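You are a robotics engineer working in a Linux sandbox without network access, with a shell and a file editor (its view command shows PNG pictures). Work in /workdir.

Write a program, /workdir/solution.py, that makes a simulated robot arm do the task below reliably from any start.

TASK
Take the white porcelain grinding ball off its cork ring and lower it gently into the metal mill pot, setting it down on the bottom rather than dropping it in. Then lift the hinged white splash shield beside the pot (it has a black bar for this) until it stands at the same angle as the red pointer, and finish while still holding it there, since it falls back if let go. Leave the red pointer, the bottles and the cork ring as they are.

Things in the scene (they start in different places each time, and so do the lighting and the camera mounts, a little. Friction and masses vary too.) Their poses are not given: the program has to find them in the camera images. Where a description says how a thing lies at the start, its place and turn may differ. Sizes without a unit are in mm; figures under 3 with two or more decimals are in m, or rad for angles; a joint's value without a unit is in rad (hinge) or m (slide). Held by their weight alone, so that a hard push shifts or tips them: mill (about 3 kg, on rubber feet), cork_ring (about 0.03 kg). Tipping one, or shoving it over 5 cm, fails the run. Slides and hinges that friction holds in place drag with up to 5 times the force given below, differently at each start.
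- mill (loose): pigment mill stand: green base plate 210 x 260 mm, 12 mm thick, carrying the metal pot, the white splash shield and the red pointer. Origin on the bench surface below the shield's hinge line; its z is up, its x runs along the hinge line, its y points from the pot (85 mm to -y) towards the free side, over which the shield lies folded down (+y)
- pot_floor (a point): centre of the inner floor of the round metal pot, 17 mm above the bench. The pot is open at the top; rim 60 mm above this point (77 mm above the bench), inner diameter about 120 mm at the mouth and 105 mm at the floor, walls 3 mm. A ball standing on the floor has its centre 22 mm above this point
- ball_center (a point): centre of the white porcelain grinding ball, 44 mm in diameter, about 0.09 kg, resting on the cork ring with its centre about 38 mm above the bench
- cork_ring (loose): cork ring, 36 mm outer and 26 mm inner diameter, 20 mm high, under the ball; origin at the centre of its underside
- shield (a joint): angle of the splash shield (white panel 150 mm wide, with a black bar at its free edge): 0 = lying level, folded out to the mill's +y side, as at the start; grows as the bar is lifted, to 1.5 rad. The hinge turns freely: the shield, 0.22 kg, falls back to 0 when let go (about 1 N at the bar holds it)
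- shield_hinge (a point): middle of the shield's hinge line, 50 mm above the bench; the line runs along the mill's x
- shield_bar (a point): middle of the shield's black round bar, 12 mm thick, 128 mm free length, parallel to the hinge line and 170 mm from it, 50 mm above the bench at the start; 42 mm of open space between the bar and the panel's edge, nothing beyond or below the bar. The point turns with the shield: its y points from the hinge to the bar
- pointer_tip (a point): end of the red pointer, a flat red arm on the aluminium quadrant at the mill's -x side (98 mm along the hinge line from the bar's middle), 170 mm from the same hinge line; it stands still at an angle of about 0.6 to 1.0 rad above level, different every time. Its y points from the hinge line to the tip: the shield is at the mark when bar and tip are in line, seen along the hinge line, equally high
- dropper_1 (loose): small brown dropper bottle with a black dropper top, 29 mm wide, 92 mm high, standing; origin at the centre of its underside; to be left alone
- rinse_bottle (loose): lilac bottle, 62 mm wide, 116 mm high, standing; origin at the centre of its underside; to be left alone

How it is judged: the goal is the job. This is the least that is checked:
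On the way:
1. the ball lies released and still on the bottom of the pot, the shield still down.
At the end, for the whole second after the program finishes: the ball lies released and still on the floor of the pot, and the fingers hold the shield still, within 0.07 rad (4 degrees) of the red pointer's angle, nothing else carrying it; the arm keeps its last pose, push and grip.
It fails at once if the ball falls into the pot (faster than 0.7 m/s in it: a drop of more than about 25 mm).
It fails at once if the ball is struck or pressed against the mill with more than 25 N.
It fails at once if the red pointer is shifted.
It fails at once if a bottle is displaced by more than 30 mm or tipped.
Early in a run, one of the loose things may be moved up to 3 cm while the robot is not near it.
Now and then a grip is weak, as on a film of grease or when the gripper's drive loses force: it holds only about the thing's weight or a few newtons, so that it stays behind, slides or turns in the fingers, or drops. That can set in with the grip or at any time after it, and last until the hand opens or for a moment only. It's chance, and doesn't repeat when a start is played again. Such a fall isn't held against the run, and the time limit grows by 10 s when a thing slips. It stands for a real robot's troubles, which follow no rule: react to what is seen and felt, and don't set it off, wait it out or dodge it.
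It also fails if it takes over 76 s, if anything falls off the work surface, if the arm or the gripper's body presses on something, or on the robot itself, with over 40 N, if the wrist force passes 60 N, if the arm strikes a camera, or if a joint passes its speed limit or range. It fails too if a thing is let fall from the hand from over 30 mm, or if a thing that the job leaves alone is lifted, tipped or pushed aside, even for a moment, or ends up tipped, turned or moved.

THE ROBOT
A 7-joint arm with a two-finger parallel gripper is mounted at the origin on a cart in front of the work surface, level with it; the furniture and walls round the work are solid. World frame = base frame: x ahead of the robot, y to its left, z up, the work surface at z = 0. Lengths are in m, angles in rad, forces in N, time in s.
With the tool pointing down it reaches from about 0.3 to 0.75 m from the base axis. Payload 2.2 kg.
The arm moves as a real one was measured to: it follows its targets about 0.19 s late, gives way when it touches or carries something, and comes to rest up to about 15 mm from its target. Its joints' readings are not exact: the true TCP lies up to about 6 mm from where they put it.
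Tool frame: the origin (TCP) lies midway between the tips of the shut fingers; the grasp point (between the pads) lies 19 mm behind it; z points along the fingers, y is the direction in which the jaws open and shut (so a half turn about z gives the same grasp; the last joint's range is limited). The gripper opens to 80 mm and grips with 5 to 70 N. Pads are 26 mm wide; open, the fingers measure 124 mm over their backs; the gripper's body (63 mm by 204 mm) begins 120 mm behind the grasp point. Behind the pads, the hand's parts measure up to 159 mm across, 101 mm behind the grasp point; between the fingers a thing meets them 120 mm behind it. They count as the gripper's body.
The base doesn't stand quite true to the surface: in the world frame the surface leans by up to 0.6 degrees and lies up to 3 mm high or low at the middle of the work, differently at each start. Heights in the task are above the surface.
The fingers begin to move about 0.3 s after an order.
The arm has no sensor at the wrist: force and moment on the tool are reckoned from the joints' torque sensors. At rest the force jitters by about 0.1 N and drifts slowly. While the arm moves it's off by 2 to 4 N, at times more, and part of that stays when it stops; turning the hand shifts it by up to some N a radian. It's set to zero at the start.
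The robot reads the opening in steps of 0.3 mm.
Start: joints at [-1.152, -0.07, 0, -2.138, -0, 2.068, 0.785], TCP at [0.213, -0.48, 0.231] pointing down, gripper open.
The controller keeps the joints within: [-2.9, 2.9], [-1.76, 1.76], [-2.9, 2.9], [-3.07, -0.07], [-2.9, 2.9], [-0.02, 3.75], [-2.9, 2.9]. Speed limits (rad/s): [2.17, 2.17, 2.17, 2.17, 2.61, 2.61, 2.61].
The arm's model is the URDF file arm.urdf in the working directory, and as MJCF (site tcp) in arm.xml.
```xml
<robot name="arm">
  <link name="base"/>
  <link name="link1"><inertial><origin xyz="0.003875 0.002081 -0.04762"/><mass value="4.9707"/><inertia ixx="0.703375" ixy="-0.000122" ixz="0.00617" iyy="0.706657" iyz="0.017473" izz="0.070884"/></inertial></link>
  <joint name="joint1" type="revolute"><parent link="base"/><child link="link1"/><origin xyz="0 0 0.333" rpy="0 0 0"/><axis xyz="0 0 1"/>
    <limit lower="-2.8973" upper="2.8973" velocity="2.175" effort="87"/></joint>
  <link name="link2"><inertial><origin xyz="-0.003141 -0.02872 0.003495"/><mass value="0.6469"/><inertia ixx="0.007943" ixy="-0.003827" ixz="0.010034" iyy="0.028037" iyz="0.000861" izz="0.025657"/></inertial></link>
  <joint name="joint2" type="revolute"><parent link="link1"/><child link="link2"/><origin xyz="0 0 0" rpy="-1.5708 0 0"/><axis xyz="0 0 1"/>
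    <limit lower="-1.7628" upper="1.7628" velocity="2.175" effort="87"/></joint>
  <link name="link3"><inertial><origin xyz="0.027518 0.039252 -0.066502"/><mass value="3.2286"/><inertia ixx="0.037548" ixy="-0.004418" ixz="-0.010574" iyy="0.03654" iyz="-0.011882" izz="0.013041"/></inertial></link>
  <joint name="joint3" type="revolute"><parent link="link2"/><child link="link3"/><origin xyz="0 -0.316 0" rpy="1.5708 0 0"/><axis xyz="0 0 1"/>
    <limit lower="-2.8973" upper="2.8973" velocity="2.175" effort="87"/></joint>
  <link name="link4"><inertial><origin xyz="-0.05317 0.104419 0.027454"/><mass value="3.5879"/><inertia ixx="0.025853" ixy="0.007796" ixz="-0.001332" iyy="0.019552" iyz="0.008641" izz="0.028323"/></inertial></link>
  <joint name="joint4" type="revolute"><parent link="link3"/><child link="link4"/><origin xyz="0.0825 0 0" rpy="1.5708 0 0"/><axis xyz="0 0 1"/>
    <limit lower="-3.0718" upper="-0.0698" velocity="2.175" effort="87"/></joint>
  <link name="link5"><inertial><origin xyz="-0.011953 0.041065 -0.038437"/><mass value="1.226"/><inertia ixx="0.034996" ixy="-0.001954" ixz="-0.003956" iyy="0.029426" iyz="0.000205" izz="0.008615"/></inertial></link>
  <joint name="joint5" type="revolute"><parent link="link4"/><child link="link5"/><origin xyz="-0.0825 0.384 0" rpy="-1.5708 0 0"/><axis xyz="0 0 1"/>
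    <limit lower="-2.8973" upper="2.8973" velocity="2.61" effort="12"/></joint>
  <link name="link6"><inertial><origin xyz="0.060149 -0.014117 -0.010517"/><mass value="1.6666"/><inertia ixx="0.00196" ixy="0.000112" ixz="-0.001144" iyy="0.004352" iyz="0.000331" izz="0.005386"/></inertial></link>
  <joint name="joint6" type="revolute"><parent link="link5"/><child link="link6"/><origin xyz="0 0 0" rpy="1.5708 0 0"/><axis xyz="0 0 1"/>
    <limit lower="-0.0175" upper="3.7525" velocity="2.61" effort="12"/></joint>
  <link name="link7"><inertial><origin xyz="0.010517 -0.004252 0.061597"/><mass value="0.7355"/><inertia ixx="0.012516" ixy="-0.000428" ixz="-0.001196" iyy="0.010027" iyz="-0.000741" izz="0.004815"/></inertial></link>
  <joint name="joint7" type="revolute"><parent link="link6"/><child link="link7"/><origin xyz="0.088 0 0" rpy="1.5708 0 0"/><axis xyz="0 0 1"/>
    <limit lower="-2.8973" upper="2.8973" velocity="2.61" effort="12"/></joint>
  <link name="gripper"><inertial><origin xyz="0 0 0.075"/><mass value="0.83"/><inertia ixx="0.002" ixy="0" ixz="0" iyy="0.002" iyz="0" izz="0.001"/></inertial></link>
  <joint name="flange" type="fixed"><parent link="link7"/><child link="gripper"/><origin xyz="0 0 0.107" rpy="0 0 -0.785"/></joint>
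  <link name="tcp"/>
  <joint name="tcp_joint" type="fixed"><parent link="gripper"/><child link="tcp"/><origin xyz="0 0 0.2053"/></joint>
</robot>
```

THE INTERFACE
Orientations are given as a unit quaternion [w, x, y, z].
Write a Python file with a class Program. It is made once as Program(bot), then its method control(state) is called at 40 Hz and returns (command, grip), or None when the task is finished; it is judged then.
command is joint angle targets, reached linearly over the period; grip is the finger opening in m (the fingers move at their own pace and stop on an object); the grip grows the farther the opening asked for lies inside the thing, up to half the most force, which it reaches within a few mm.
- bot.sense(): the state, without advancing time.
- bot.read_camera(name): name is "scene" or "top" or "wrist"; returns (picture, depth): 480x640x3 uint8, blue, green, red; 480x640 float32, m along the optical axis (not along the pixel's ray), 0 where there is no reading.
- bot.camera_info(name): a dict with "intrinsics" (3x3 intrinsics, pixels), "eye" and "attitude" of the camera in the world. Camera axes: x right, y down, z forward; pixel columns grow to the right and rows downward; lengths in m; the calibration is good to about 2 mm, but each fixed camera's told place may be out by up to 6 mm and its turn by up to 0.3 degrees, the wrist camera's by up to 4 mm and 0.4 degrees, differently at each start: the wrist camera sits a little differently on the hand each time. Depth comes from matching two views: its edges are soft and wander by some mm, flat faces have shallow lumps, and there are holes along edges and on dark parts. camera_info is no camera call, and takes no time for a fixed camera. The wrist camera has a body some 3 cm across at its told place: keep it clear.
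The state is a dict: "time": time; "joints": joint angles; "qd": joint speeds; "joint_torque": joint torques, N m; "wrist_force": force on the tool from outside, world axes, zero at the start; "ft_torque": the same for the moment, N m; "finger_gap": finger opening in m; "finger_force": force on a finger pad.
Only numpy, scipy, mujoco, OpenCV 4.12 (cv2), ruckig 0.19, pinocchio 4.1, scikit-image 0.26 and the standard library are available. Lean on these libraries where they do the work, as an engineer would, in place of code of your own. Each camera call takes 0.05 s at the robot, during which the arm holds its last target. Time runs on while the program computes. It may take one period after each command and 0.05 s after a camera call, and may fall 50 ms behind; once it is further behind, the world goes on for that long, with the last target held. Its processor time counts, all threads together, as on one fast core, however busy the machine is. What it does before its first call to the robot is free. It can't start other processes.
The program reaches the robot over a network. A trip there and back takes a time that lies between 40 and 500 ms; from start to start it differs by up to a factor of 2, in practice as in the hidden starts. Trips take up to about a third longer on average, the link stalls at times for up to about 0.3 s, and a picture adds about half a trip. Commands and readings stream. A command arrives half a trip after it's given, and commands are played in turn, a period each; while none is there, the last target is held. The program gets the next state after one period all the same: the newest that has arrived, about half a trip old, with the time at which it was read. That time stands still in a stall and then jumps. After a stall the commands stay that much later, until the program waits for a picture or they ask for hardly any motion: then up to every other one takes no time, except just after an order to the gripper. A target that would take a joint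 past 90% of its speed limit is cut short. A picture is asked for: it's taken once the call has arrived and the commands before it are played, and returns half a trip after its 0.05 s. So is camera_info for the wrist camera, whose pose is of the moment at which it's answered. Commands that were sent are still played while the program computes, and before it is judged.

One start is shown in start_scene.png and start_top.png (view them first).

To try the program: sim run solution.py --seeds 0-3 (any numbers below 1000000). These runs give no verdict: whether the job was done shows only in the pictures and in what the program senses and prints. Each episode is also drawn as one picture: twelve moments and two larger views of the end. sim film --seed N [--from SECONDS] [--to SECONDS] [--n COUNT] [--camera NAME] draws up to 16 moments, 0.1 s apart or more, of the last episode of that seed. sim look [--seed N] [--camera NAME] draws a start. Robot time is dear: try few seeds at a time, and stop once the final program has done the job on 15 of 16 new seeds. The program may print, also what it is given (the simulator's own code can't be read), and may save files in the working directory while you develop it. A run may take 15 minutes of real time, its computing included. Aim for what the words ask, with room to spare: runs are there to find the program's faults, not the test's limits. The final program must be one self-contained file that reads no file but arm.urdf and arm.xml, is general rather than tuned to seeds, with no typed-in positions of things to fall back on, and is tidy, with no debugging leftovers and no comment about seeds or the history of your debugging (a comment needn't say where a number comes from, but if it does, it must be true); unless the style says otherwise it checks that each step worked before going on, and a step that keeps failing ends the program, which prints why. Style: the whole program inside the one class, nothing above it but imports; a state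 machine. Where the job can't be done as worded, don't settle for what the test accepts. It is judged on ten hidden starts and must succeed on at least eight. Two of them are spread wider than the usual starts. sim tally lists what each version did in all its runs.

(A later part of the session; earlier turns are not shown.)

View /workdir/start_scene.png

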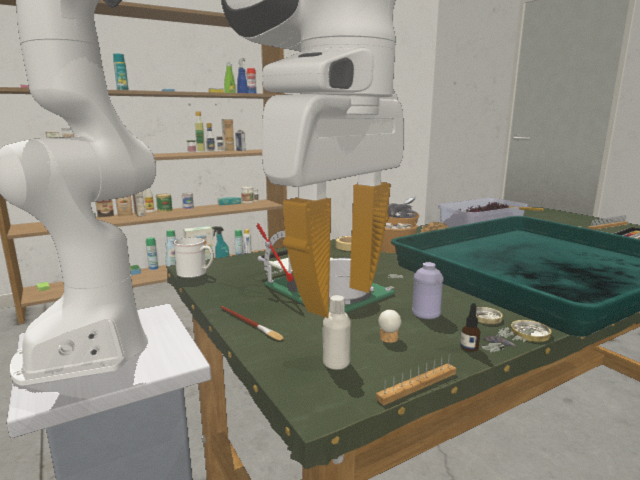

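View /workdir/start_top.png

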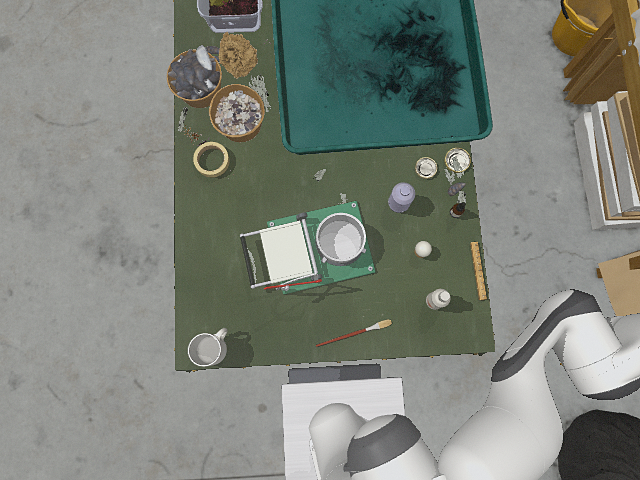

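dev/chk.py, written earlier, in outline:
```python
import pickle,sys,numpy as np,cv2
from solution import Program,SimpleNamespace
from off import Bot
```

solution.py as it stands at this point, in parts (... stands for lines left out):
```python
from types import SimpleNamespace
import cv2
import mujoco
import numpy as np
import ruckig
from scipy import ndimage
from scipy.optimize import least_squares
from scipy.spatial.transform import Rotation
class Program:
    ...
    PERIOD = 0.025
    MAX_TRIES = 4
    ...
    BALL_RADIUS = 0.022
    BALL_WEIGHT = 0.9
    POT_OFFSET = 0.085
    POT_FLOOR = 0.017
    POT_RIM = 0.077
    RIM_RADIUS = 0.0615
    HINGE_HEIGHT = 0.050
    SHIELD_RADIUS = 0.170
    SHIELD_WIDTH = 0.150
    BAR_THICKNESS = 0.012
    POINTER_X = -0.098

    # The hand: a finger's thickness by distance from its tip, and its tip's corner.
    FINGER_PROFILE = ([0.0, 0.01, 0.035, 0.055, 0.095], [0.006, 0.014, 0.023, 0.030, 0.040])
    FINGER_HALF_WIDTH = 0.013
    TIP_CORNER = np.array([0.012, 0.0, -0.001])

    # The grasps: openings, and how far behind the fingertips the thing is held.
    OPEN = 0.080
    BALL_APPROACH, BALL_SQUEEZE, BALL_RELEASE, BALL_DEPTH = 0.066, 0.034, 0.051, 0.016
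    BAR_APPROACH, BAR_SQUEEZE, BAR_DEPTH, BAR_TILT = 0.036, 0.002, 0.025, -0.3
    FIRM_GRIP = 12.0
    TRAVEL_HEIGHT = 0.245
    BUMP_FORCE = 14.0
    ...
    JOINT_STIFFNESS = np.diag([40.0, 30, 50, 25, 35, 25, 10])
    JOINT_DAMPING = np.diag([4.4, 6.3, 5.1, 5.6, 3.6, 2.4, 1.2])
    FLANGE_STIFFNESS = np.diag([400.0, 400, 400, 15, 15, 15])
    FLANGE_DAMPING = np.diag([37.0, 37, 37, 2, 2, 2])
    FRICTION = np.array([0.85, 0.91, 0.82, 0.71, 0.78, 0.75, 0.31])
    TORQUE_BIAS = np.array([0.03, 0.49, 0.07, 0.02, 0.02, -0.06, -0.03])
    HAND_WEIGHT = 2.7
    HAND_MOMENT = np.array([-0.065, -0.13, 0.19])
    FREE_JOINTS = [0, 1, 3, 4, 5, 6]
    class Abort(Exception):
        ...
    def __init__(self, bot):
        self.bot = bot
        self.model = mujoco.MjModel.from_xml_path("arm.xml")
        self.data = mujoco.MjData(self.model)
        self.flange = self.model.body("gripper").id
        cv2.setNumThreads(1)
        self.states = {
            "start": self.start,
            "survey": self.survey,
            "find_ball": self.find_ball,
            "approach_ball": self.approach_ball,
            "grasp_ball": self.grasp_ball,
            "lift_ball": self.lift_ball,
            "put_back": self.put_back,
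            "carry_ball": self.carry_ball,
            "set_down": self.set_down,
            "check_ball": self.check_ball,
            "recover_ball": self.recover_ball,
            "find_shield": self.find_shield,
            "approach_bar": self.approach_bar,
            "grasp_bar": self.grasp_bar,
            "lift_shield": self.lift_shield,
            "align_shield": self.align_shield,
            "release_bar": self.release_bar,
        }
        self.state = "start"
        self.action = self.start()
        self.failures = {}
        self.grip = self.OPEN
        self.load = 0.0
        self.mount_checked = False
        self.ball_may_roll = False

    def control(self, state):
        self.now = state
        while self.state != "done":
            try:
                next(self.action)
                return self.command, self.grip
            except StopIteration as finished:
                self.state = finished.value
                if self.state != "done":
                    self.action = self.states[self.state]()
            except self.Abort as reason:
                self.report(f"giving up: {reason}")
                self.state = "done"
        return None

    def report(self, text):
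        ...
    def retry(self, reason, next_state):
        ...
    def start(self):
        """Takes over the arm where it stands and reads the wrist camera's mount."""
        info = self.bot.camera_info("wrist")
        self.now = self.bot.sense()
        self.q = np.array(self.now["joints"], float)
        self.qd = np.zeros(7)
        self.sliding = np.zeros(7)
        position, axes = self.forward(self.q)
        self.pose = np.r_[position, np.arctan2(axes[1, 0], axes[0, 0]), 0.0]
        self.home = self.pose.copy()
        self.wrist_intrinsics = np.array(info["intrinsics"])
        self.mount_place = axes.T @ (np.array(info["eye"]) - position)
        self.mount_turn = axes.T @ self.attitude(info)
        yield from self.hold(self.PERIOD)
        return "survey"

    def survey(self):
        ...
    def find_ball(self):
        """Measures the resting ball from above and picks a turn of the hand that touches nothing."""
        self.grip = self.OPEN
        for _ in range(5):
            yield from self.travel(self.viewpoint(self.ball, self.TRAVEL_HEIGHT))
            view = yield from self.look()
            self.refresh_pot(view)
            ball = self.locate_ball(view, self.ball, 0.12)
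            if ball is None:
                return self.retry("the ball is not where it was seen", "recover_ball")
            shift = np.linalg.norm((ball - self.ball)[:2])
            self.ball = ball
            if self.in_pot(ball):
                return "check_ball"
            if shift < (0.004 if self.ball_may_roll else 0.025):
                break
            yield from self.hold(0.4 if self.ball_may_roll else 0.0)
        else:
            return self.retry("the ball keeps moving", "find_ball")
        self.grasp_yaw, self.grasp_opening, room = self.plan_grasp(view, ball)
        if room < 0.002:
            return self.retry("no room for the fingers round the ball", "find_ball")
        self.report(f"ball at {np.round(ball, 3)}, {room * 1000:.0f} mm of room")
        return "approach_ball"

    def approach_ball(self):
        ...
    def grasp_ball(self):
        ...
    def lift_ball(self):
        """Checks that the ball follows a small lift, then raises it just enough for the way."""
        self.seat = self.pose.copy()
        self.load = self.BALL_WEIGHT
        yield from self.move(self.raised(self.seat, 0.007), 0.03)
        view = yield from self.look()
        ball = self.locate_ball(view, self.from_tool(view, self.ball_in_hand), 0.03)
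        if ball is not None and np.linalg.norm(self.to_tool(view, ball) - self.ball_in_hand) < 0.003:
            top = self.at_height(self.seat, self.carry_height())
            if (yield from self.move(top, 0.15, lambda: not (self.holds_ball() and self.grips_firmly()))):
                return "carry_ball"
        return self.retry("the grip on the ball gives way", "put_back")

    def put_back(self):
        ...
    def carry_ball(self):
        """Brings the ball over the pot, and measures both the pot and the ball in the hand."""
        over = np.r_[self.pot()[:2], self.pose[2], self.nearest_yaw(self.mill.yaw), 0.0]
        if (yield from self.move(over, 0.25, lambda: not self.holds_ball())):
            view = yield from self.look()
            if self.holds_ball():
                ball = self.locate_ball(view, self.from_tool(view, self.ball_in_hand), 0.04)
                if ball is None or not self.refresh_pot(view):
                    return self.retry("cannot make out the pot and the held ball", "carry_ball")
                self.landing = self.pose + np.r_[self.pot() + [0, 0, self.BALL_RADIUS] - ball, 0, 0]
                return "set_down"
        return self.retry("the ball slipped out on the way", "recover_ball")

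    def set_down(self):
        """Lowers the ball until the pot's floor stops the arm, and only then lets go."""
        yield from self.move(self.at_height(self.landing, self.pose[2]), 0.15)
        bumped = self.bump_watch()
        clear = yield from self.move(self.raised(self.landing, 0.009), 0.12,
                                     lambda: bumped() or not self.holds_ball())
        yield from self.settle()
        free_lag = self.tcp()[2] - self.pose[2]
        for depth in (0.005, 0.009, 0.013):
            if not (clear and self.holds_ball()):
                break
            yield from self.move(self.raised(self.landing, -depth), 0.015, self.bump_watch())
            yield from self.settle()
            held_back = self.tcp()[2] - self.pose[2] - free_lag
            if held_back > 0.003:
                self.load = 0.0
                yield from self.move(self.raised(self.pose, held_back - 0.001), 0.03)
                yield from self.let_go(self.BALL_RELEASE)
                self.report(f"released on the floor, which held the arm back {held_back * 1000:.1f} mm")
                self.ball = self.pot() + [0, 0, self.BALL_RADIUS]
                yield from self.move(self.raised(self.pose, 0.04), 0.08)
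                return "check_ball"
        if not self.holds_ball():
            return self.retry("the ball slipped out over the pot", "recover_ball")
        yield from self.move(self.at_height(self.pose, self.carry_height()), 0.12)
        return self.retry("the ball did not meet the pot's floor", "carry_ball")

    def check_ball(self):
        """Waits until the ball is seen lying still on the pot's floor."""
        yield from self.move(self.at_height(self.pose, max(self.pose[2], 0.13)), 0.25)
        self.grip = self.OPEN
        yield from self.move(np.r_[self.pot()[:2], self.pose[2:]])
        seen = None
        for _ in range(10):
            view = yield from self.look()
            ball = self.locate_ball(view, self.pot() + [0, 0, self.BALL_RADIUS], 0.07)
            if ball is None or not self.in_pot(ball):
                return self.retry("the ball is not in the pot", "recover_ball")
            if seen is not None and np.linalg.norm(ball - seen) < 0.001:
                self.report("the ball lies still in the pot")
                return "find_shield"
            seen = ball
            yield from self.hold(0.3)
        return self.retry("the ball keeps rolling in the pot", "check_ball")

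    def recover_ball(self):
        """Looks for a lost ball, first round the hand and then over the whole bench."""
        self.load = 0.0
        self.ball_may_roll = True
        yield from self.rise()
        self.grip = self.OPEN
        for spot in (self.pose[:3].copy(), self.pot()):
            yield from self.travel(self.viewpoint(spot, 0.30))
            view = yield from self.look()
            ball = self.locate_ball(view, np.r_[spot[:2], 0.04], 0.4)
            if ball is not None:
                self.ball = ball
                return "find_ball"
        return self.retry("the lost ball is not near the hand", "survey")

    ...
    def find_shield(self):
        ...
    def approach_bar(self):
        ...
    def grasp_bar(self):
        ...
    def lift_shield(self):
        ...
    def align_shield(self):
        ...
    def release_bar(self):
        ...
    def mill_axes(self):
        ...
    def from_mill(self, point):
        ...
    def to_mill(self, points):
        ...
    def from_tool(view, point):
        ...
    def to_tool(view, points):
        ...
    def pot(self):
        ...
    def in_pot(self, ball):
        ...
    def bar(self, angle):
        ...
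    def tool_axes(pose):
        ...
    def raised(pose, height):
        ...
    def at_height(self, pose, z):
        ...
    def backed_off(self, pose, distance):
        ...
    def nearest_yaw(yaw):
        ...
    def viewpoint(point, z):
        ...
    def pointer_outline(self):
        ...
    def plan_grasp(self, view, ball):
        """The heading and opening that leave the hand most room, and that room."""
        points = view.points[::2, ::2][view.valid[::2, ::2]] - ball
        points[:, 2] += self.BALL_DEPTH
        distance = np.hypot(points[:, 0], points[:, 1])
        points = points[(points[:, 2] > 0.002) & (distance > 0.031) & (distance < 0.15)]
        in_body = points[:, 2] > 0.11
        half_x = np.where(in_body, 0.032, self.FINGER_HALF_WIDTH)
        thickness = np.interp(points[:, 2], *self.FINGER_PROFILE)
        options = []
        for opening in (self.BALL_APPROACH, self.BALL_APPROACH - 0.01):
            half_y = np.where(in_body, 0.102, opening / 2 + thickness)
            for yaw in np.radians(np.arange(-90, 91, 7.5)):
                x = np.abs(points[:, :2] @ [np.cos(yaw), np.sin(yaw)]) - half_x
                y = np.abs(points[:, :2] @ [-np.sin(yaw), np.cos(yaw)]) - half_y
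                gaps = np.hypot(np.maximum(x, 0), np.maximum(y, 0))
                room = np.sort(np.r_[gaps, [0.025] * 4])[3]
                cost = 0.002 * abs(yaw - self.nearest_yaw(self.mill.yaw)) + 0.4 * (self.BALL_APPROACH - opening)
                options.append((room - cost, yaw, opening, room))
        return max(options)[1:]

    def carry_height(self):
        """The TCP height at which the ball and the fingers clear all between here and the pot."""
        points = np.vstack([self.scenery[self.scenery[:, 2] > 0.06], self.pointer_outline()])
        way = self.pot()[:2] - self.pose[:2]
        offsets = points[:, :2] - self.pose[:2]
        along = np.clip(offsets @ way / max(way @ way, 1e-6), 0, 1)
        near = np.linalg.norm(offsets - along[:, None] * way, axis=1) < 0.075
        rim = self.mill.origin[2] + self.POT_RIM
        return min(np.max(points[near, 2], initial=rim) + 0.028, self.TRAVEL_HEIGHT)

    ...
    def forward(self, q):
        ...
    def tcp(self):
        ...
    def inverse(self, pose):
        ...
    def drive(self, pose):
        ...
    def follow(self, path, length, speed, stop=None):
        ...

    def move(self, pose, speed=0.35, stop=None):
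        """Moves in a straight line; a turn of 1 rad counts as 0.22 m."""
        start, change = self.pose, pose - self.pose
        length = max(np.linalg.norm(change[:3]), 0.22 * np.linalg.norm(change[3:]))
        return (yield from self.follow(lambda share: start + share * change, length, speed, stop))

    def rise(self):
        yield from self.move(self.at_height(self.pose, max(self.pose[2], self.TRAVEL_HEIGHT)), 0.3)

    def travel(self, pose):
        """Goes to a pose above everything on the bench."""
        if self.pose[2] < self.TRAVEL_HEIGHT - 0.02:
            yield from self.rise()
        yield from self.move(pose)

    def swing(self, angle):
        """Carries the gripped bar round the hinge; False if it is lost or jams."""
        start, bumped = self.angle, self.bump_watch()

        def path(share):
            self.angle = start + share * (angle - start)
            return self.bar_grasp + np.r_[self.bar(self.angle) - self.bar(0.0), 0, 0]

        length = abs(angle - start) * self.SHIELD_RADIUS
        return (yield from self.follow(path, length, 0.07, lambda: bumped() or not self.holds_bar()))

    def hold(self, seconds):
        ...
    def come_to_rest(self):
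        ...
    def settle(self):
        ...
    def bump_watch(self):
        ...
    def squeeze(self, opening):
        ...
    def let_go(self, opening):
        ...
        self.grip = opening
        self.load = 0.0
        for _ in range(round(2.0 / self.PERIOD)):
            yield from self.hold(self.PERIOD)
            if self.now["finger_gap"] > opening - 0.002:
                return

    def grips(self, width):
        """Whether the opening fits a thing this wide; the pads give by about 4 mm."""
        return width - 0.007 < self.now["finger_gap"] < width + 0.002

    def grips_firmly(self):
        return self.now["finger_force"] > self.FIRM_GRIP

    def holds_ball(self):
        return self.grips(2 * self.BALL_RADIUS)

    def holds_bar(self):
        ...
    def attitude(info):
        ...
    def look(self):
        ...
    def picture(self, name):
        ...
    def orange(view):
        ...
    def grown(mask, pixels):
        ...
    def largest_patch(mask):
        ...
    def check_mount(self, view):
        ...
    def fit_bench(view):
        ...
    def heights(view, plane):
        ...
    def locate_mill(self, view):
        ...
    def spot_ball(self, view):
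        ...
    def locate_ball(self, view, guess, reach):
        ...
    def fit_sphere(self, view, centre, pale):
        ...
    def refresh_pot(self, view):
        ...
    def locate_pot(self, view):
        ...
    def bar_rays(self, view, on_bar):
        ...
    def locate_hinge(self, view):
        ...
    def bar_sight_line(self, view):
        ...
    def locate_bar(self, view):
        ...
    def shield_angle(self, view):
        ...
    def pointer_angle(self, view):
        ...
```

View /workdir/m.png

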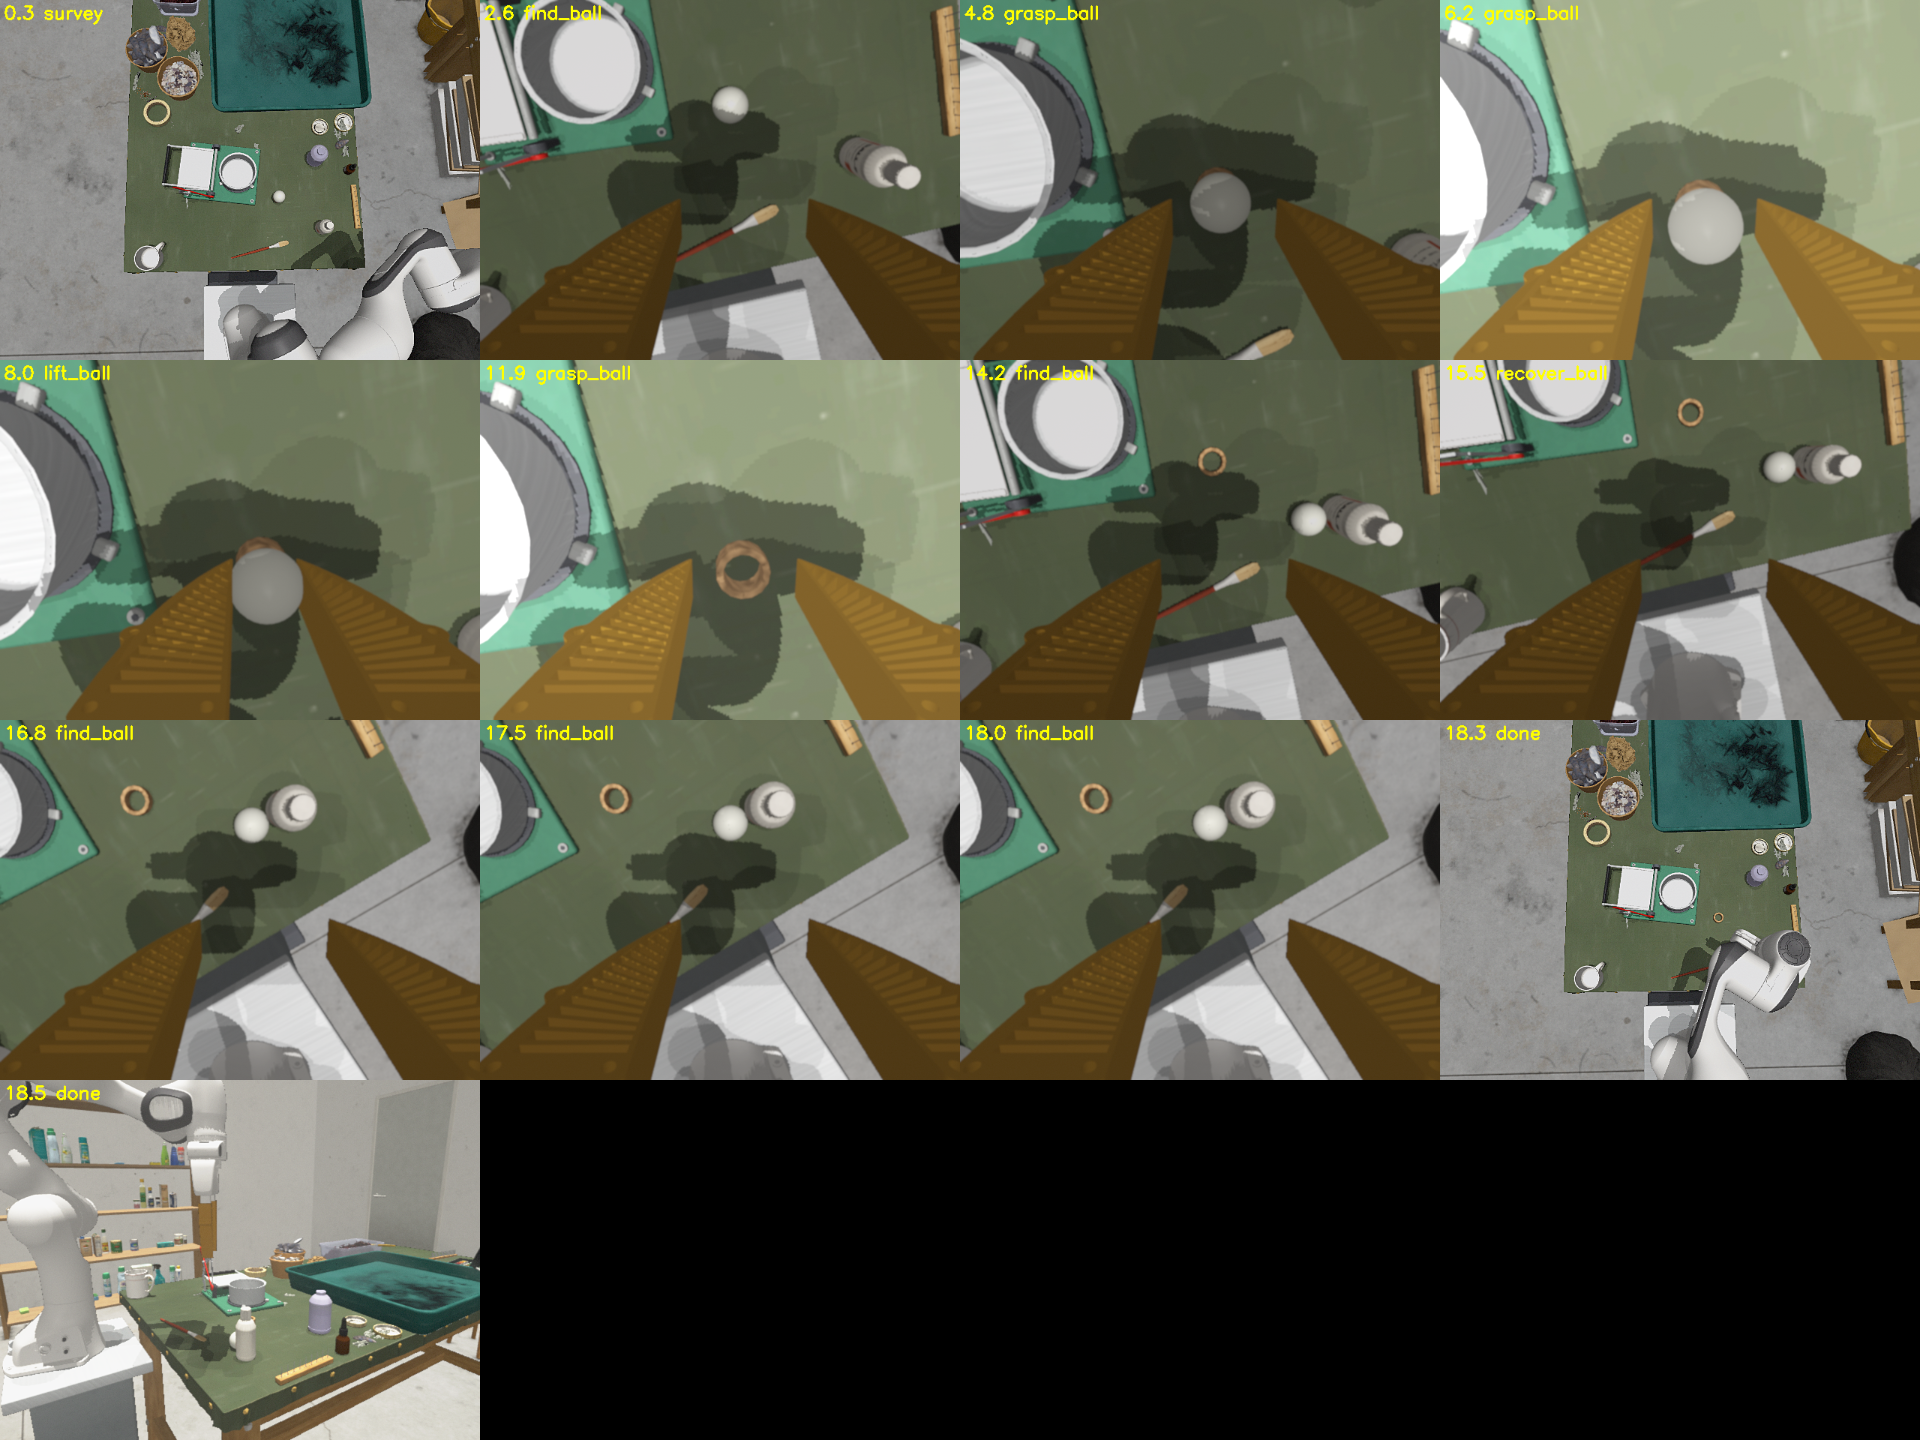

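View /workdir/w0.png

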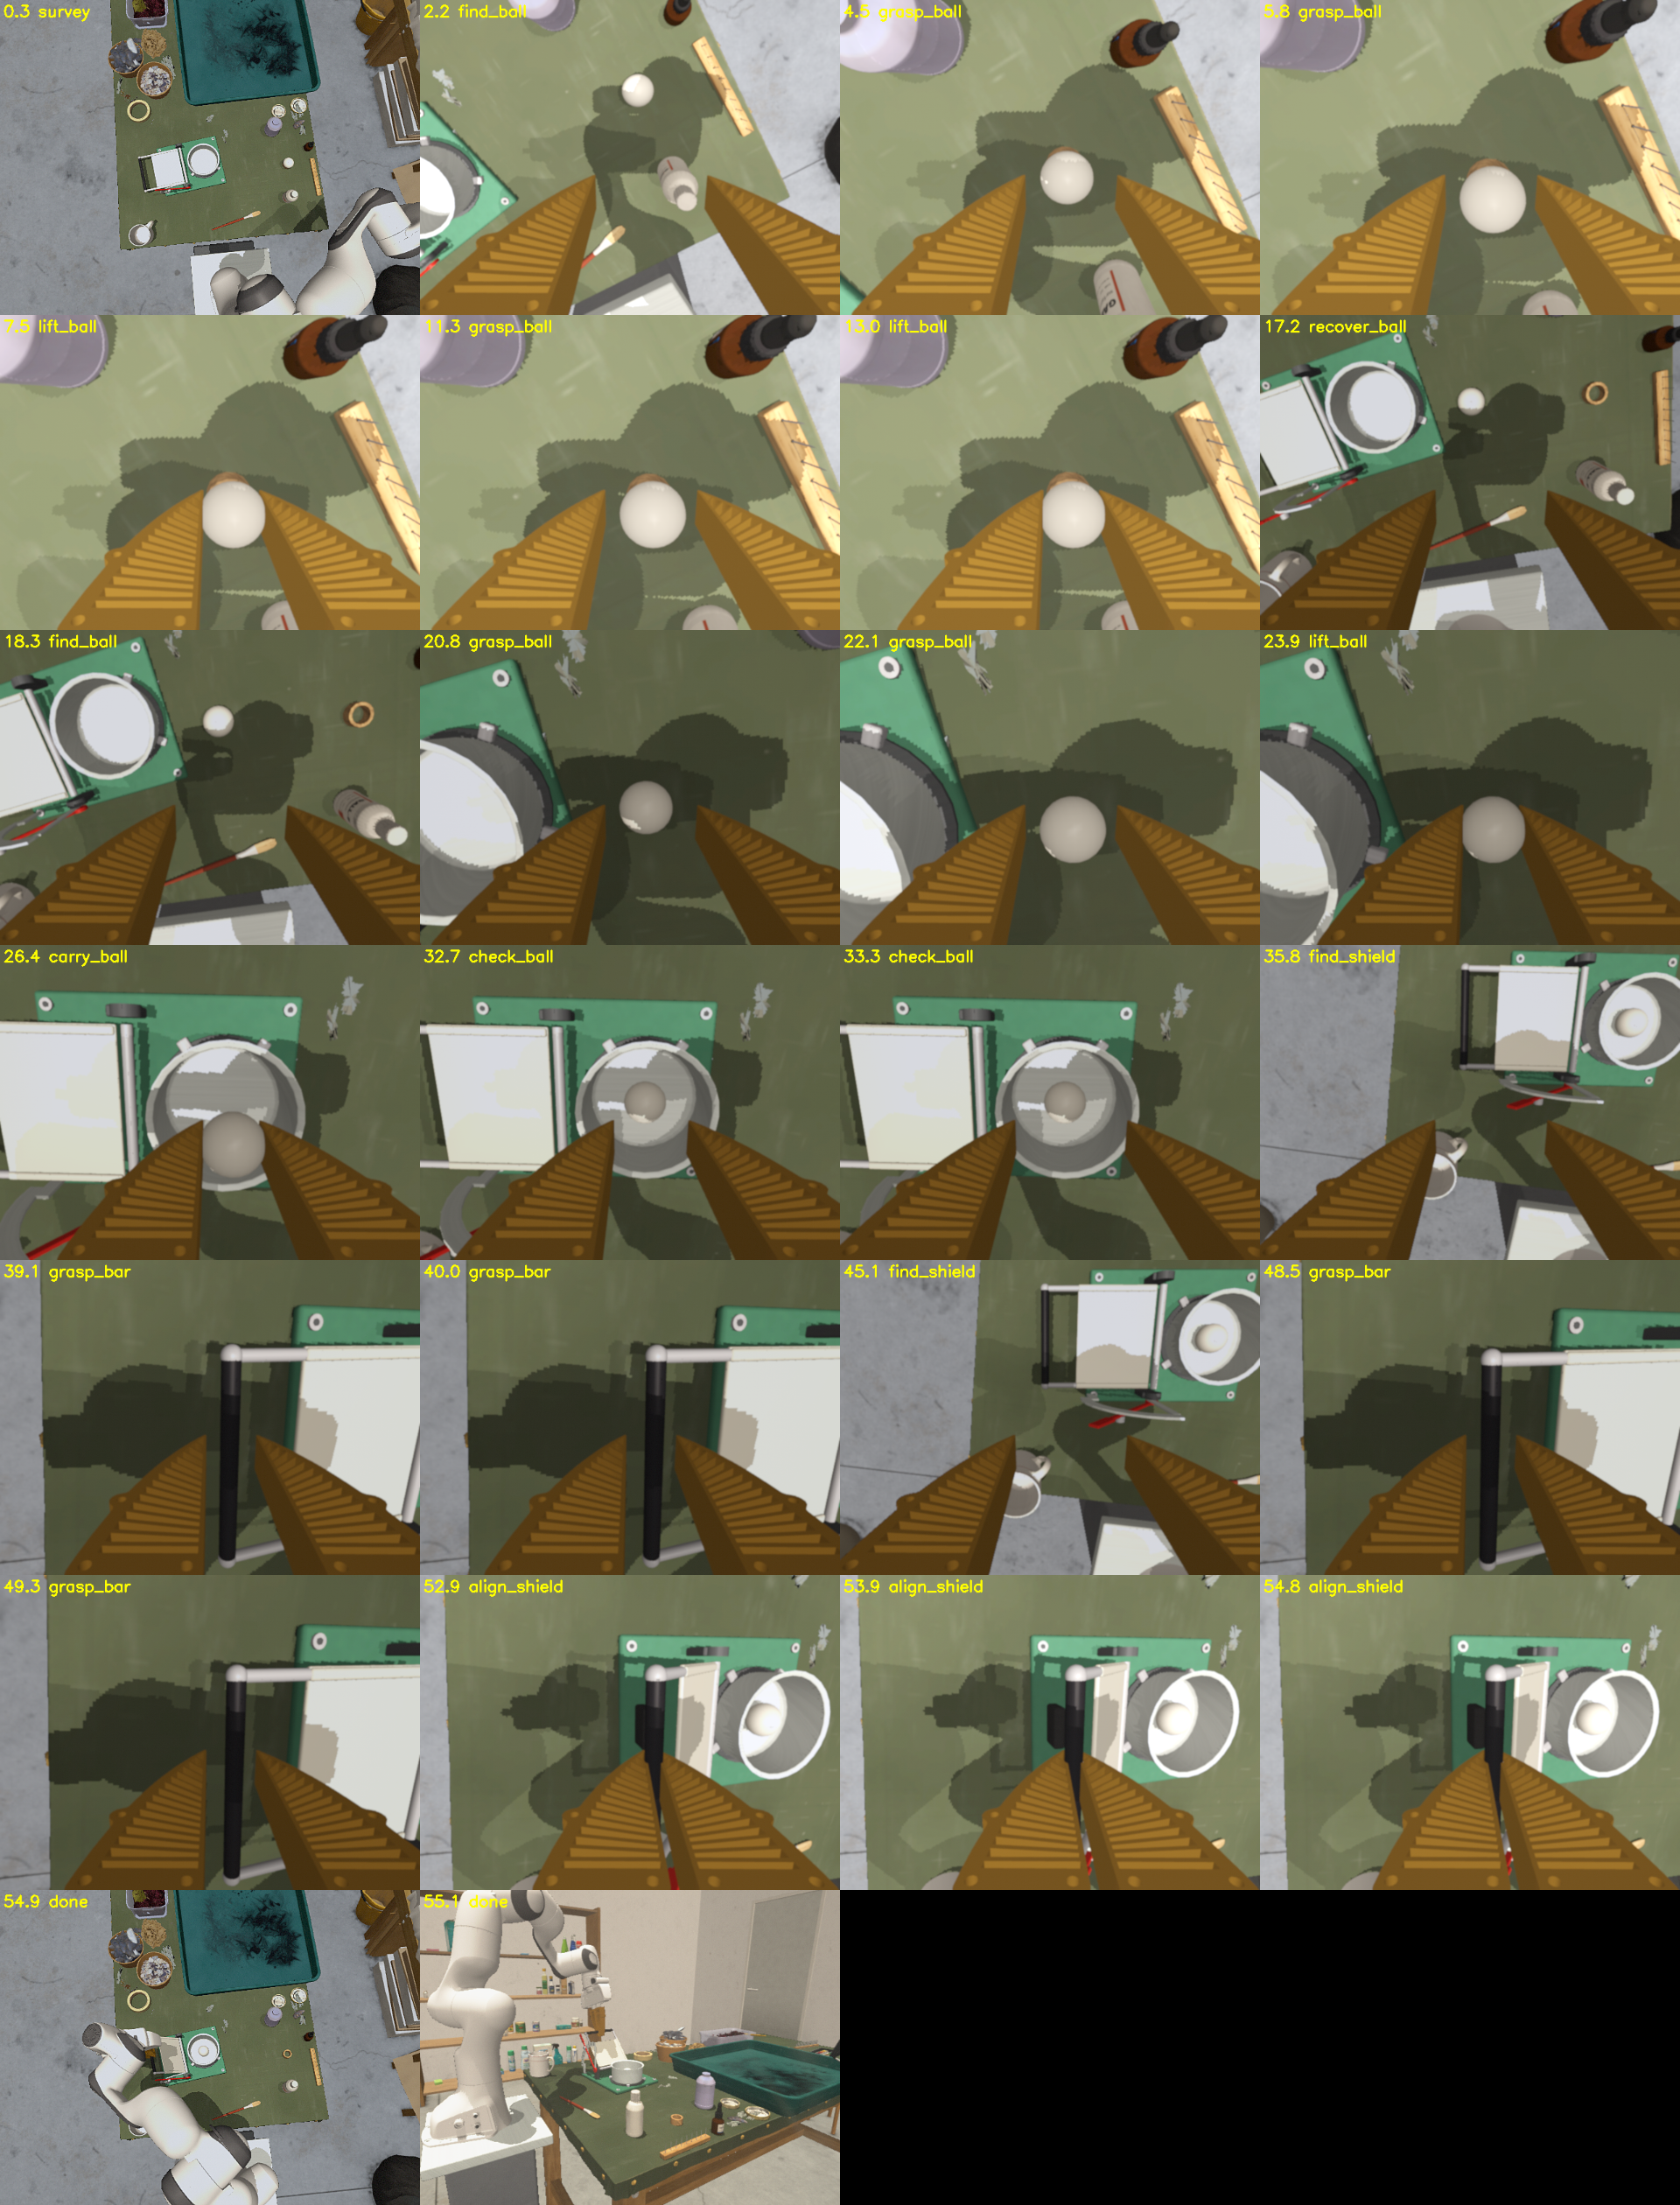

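```bash
cd /workdir; python3 - <<'E'
s=open('solution.py').read()
def between(a,b,new):
    global s
    i=s.index(a); j=s.index(b,i); s=s[:i]+new+s[j:]
def rep(a,b):
    global s
    assert s.count(a)==1,(a,s.count(a)); s=s.replace(a,b)
rep("""    # The hand: a finger's thickness by distance from its tip, and its tip's corner.
""","""    # The hand: a finger's thickness by distance from its tip; where the body begins
    # behind the tips and its half sizes; the fingertips' corner that faces the camera.
""")
rep("    TIP_CORNER =","    BODY_START, BODY_HALF_X, BODY_HALF_Y = 0.134, 0.032, 0.102\n    TIP_CORNER =")
rep("points[:, 2] > 0.11\n","points[:, 2] > self.BODY_START\n")
rep("in_body, 0.032,","in_body, self.BODY_HALF_X,"); rep("in_body, 0.102,","in_body, self.BODY_HALF_Y,")
between("        self.grip = self.OPEN\n        self.load = 0.0\n        self.mount","    def control",'''
        # The arm: the latest reading, the pose and joints aimed at, and what is commanded.
        self.now = self.home = self.pose = self.q = self.command = None
        self.qd = np.zeros(7)
        self.sliding = np.zeros(7)
        self.load = 0.0
        self.grip = self.OPEN
        self.slack_periods = 0

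        # The wrist camera, in the tool frame.
        self.wrist_intrinsics = self.mount_place = self.mount_turn = None
        self.mount_checked = False

        # What has been seen, and the plans made from it.
        self.bench = self.scenery = self.mill = self.ball = self.mark = None
        self.ball_may_roll = False
        self.grasp_yaw = self.grasp_opening = self.ball_in_hand = self.seat = self.landing = None
        self.bar_grasp = None
        self.angle = 0.0

''')
rep('''        self.qd = np.zeros(7)
        self.sliding = np.zeros(7)
        position''','''        position''')
rep('''        self.now = state
''','''        self.now = state
        self.slack_periods = 0 if state["finger_force"] > 0.05 else self.slack_periods + 1
''')
between("    def grips(self, width):","    def grips_firmly",'''    def grips(self, width):
        """Whether the pads press on a thing this wide; they give by about 4 mm."""
        return width - 0.007 < self.now["finger_gap"] < width + 0.003 and self.slack_periods < 6

''')
rep('''touches nothing."""
        self.grip = self.OPEN
''','''touches nothing."""
''')
rep('''        yield from self.rise()
        self.grip = self.OPEN
        for spot''','''        for spot''')
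rep('''angle."""
        self.grip = self.OPEN
''','''angle."""
''')
between("    def rise(self):","    def swing(",'''    def travel(self, pose):
        """Rises above everything on the bench, opens the empty hand and goes to a pose."""
        if self.pose[2] < self.TRAVEL_HEIGHT - 0.01:
            yield from self.move(self.at_height(self.pose, self.TRAVEL_HEIGHT), 0.3)
        self.grip = self.OPEN
        yield from self.move(pose)

''')
rep('''                self.landing = self.pose + np.r_[self.pot() + [0, 0, self.BALL_RADIUS] - ball, 0, 0]
                return "set_down"''','''                self.plan_landing(ball)
                return "lower_ball"''')
rep('''            "set_down": self.set_down,
''','''            "lower_ball": self.lower_ball,
            "set_down": self.set_down,
            "back_out": self.back_out,
''')
between("    def set_down(self):","    def check_ball(",'''    def lower_ball(self):
        """Lowers the ball to just above the pot's floor and measures it again, as it may have slid."""
        yield from self.move(self.at_height(self.landing, self.pose[2]), 0.15)
        bumped = self.bump_watch()
        if (yield from self.move(self.raised(self.landing, 0.015), 0.12, lambda: bumped() or not self.holds_ball())):
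            view = yield from self.look()
            ball = self.locate_ball(view, self.from_tool(view, self.ball_in_hand), 0.04)
            if ball is not None and self.holds_ball():
                self.plan_landing(ball)
                return "set_down"
        return self.retry("the ball slipped or met something on the way down", "back_out")

    def set_down(self):
        """Creeps down until the pot's floor stops the arm, and only then lets go."""
        free_lag = self.tcp()[2] - self.pose[2]
        for depth in (0.006, 0.010):
            yield from self.move(self.raised(self.landing, -depth), 0.016, self.bump_watch())
            yield from self.settle()
            held_back = self.tcp()[2] - self.pose[2] - free_lag
            if not self.holds_ball() or self.pose[2] + held_back > self.landing[2] + 0.005:
                break
            if held_back > 0.003:
                self.load = 0.0
                yield from self.move(self.raised(self.pose, held_back - 0.001), 0.03)
                yield from self.let_go(self.BALL_RELEASE)
                self.report(f"released on the floor, which held the arm back {held_back * 1000:.1f} mm")
                yield from self.move(self.raised(self.pose, 0.04), 0.08)
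                return "check_ball"
        return self.retry("the held ball did not meet the pot's floor", "back_out")

    def back_out(self):
        """Leaves the pot after a failed try, with the ball or without it."""
        yield from self.move(self.at_height(self.pose, self.carry_height()), 0.1)
        return "carry_ball" if self.holds_ball() else "recover_ball"

''')
rep('''    def carry_height(self):''','''    def plan_landing(self, ball):
        """Sets the pose at which the held ball, now seen here, stands in the middle of the pot."""
        self.landing = self.pose + np.r_[self.pot() + [0, 0, self.BALL_RADIUS] - ball, 0, 0]

    def carry_height(self):''')
rep('''        if (yield from self.move(over, 0.25, lambda: not self.holds_ball())):
            view = yield from self.look()
            if self.holds_ball():
                ball = self.locate_ball(view, self.from_tool(view, self.ball_in_hand), 0.04)
                if ball is None or not self.refresh_pot(view):
                    return self.retry("cannot make out the pot and the held ball", "carry_ball")
                self.plan_landing(ball)
                return "lower_ball"
        return self.retry("the ball slipped out on the way", "recover_ball")
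''','''        yield from self.move(over, 0.25, lambda: not self.holds_ball())
        view = yield from self.look()
        if not self.holds_ball():
            return self.retry("the ball slipped out on the way", "recover_ball")
        ball = self.locate_ball(view, self.from_tool(view, self.ball_in_hand), 0.04)
        if ball is None or not self.refresh_pot(view):
            return self.retry("cannot make out the pot and the held ball", "carry_ball")
        self.plan_landing(ball)
        return "lower_ball"
''')
open('solution.py','w').write(s)
E
cat > dev/t.py <<'E'
import sys; sys.path.insert(0,'dev')
from chk import *
for f in sys.argv[1:]:
  log,pics=pickle.load(open(f,'rb')); P=Program(Bot()); print(f)
  for p in pics:
    if p['state']=='find_ball':
        v=view(P,p); b=P.locate_ball(v,np.r_[v.tcp[:2],.04],.4); print(b*1000,np.array(P.plan_grasp(v,b))*[57.3,1000,1000], 'pot',P.locate_pot(v) is not None and (P.locate_pot(v)-P.from_mill([0,-.085,.017]))*1000, 'tallest',v.points[v.valid&(np.linalg.norm(v.points[...,:2]-b[:2],axis=2)<.08),2].max())
    if p['state']=='carry_ball': v=view(P,p); print('  carry pot',(P.locate_pot(v)-P.pot())*1000)
E
python3 dev/t.py dev/run_*.pkl
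```

```text
dev/run_2224135.pkl
[ 585.4 -142.6   41. ] [-30.   66.   14.6] pot [  4.2 -12.1   3.1] tallest 0.364681
  carry pot [ 6.1 -9.7  3.3]
dev/run_2225072.pkl
[ 407.3 -159.7   36.4] [-22.5  66.   22.2] pot [-4.6  2.1 -0.2] tallest 0.36654615
  carry pot [-1.5  3.8  0. ]
dev/run_2225074.pkl
[ 492.9 -148.1   42.3] [-22.5  66.   24.2] pot [ 4.2 -5.2  8.5] tallest 0.3658172
  carry pot [ 7.2 -3.3  9.1]
dev/run_2225084.pkl
[ 558.1 -272.    37.7] [-22.5  66.   19. ] pot [-5.9 -9.5 -9.8] tallest 0.36362183
  carry pot [-3.1 -3.8 -7.2]
dev/run_2225467.pkl
[ 585.9 -226.    43.8] [-22.5  66.   16.4] pot [ 2.6 -2.9 -2.9] tallest 0.3649863
  carry pot [ 5.1  0.  -3.1]
dev/run_22757_24219.pkl
[ 460.2 -113.9   40.5] [-15.   66.   17.6] pot [-6.1 -2.4  1.3] tallest 0.36655003
[ 356.9 -222.2   24. ] [82.5 66.  14.7] pot [-0.1 -0.2  0. ] tallest 0.12922671
[ 354.5 -222.2   23.8] [52.5 66.   2.6] pot [-3.1 -0.6 -1.2] tallest 0.3656694
[ 354.4 -222.2   24. ] [60.  66.   3.2] pot [-0.7 -0.4  0.2] tallest 0.3675257
[ 354.4 -221.9   24.2] [60.  66.   3.7] pot [-0.4 -0.3 -0. ] tallest 0.36817646
dev/run_22803_22797.pkl
[ 487.6 -284.5   40.4] [-30.   66.   21.8] pot [-2.2 -6.  -5.2] tallest 0.36469483
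[512.6 -79.6  24.8] [-7.5 66.  18.7] pot [2.9 2.4 2.7] tallest 0.36324525
  carry pot [1.6 3.4 0.8]
```

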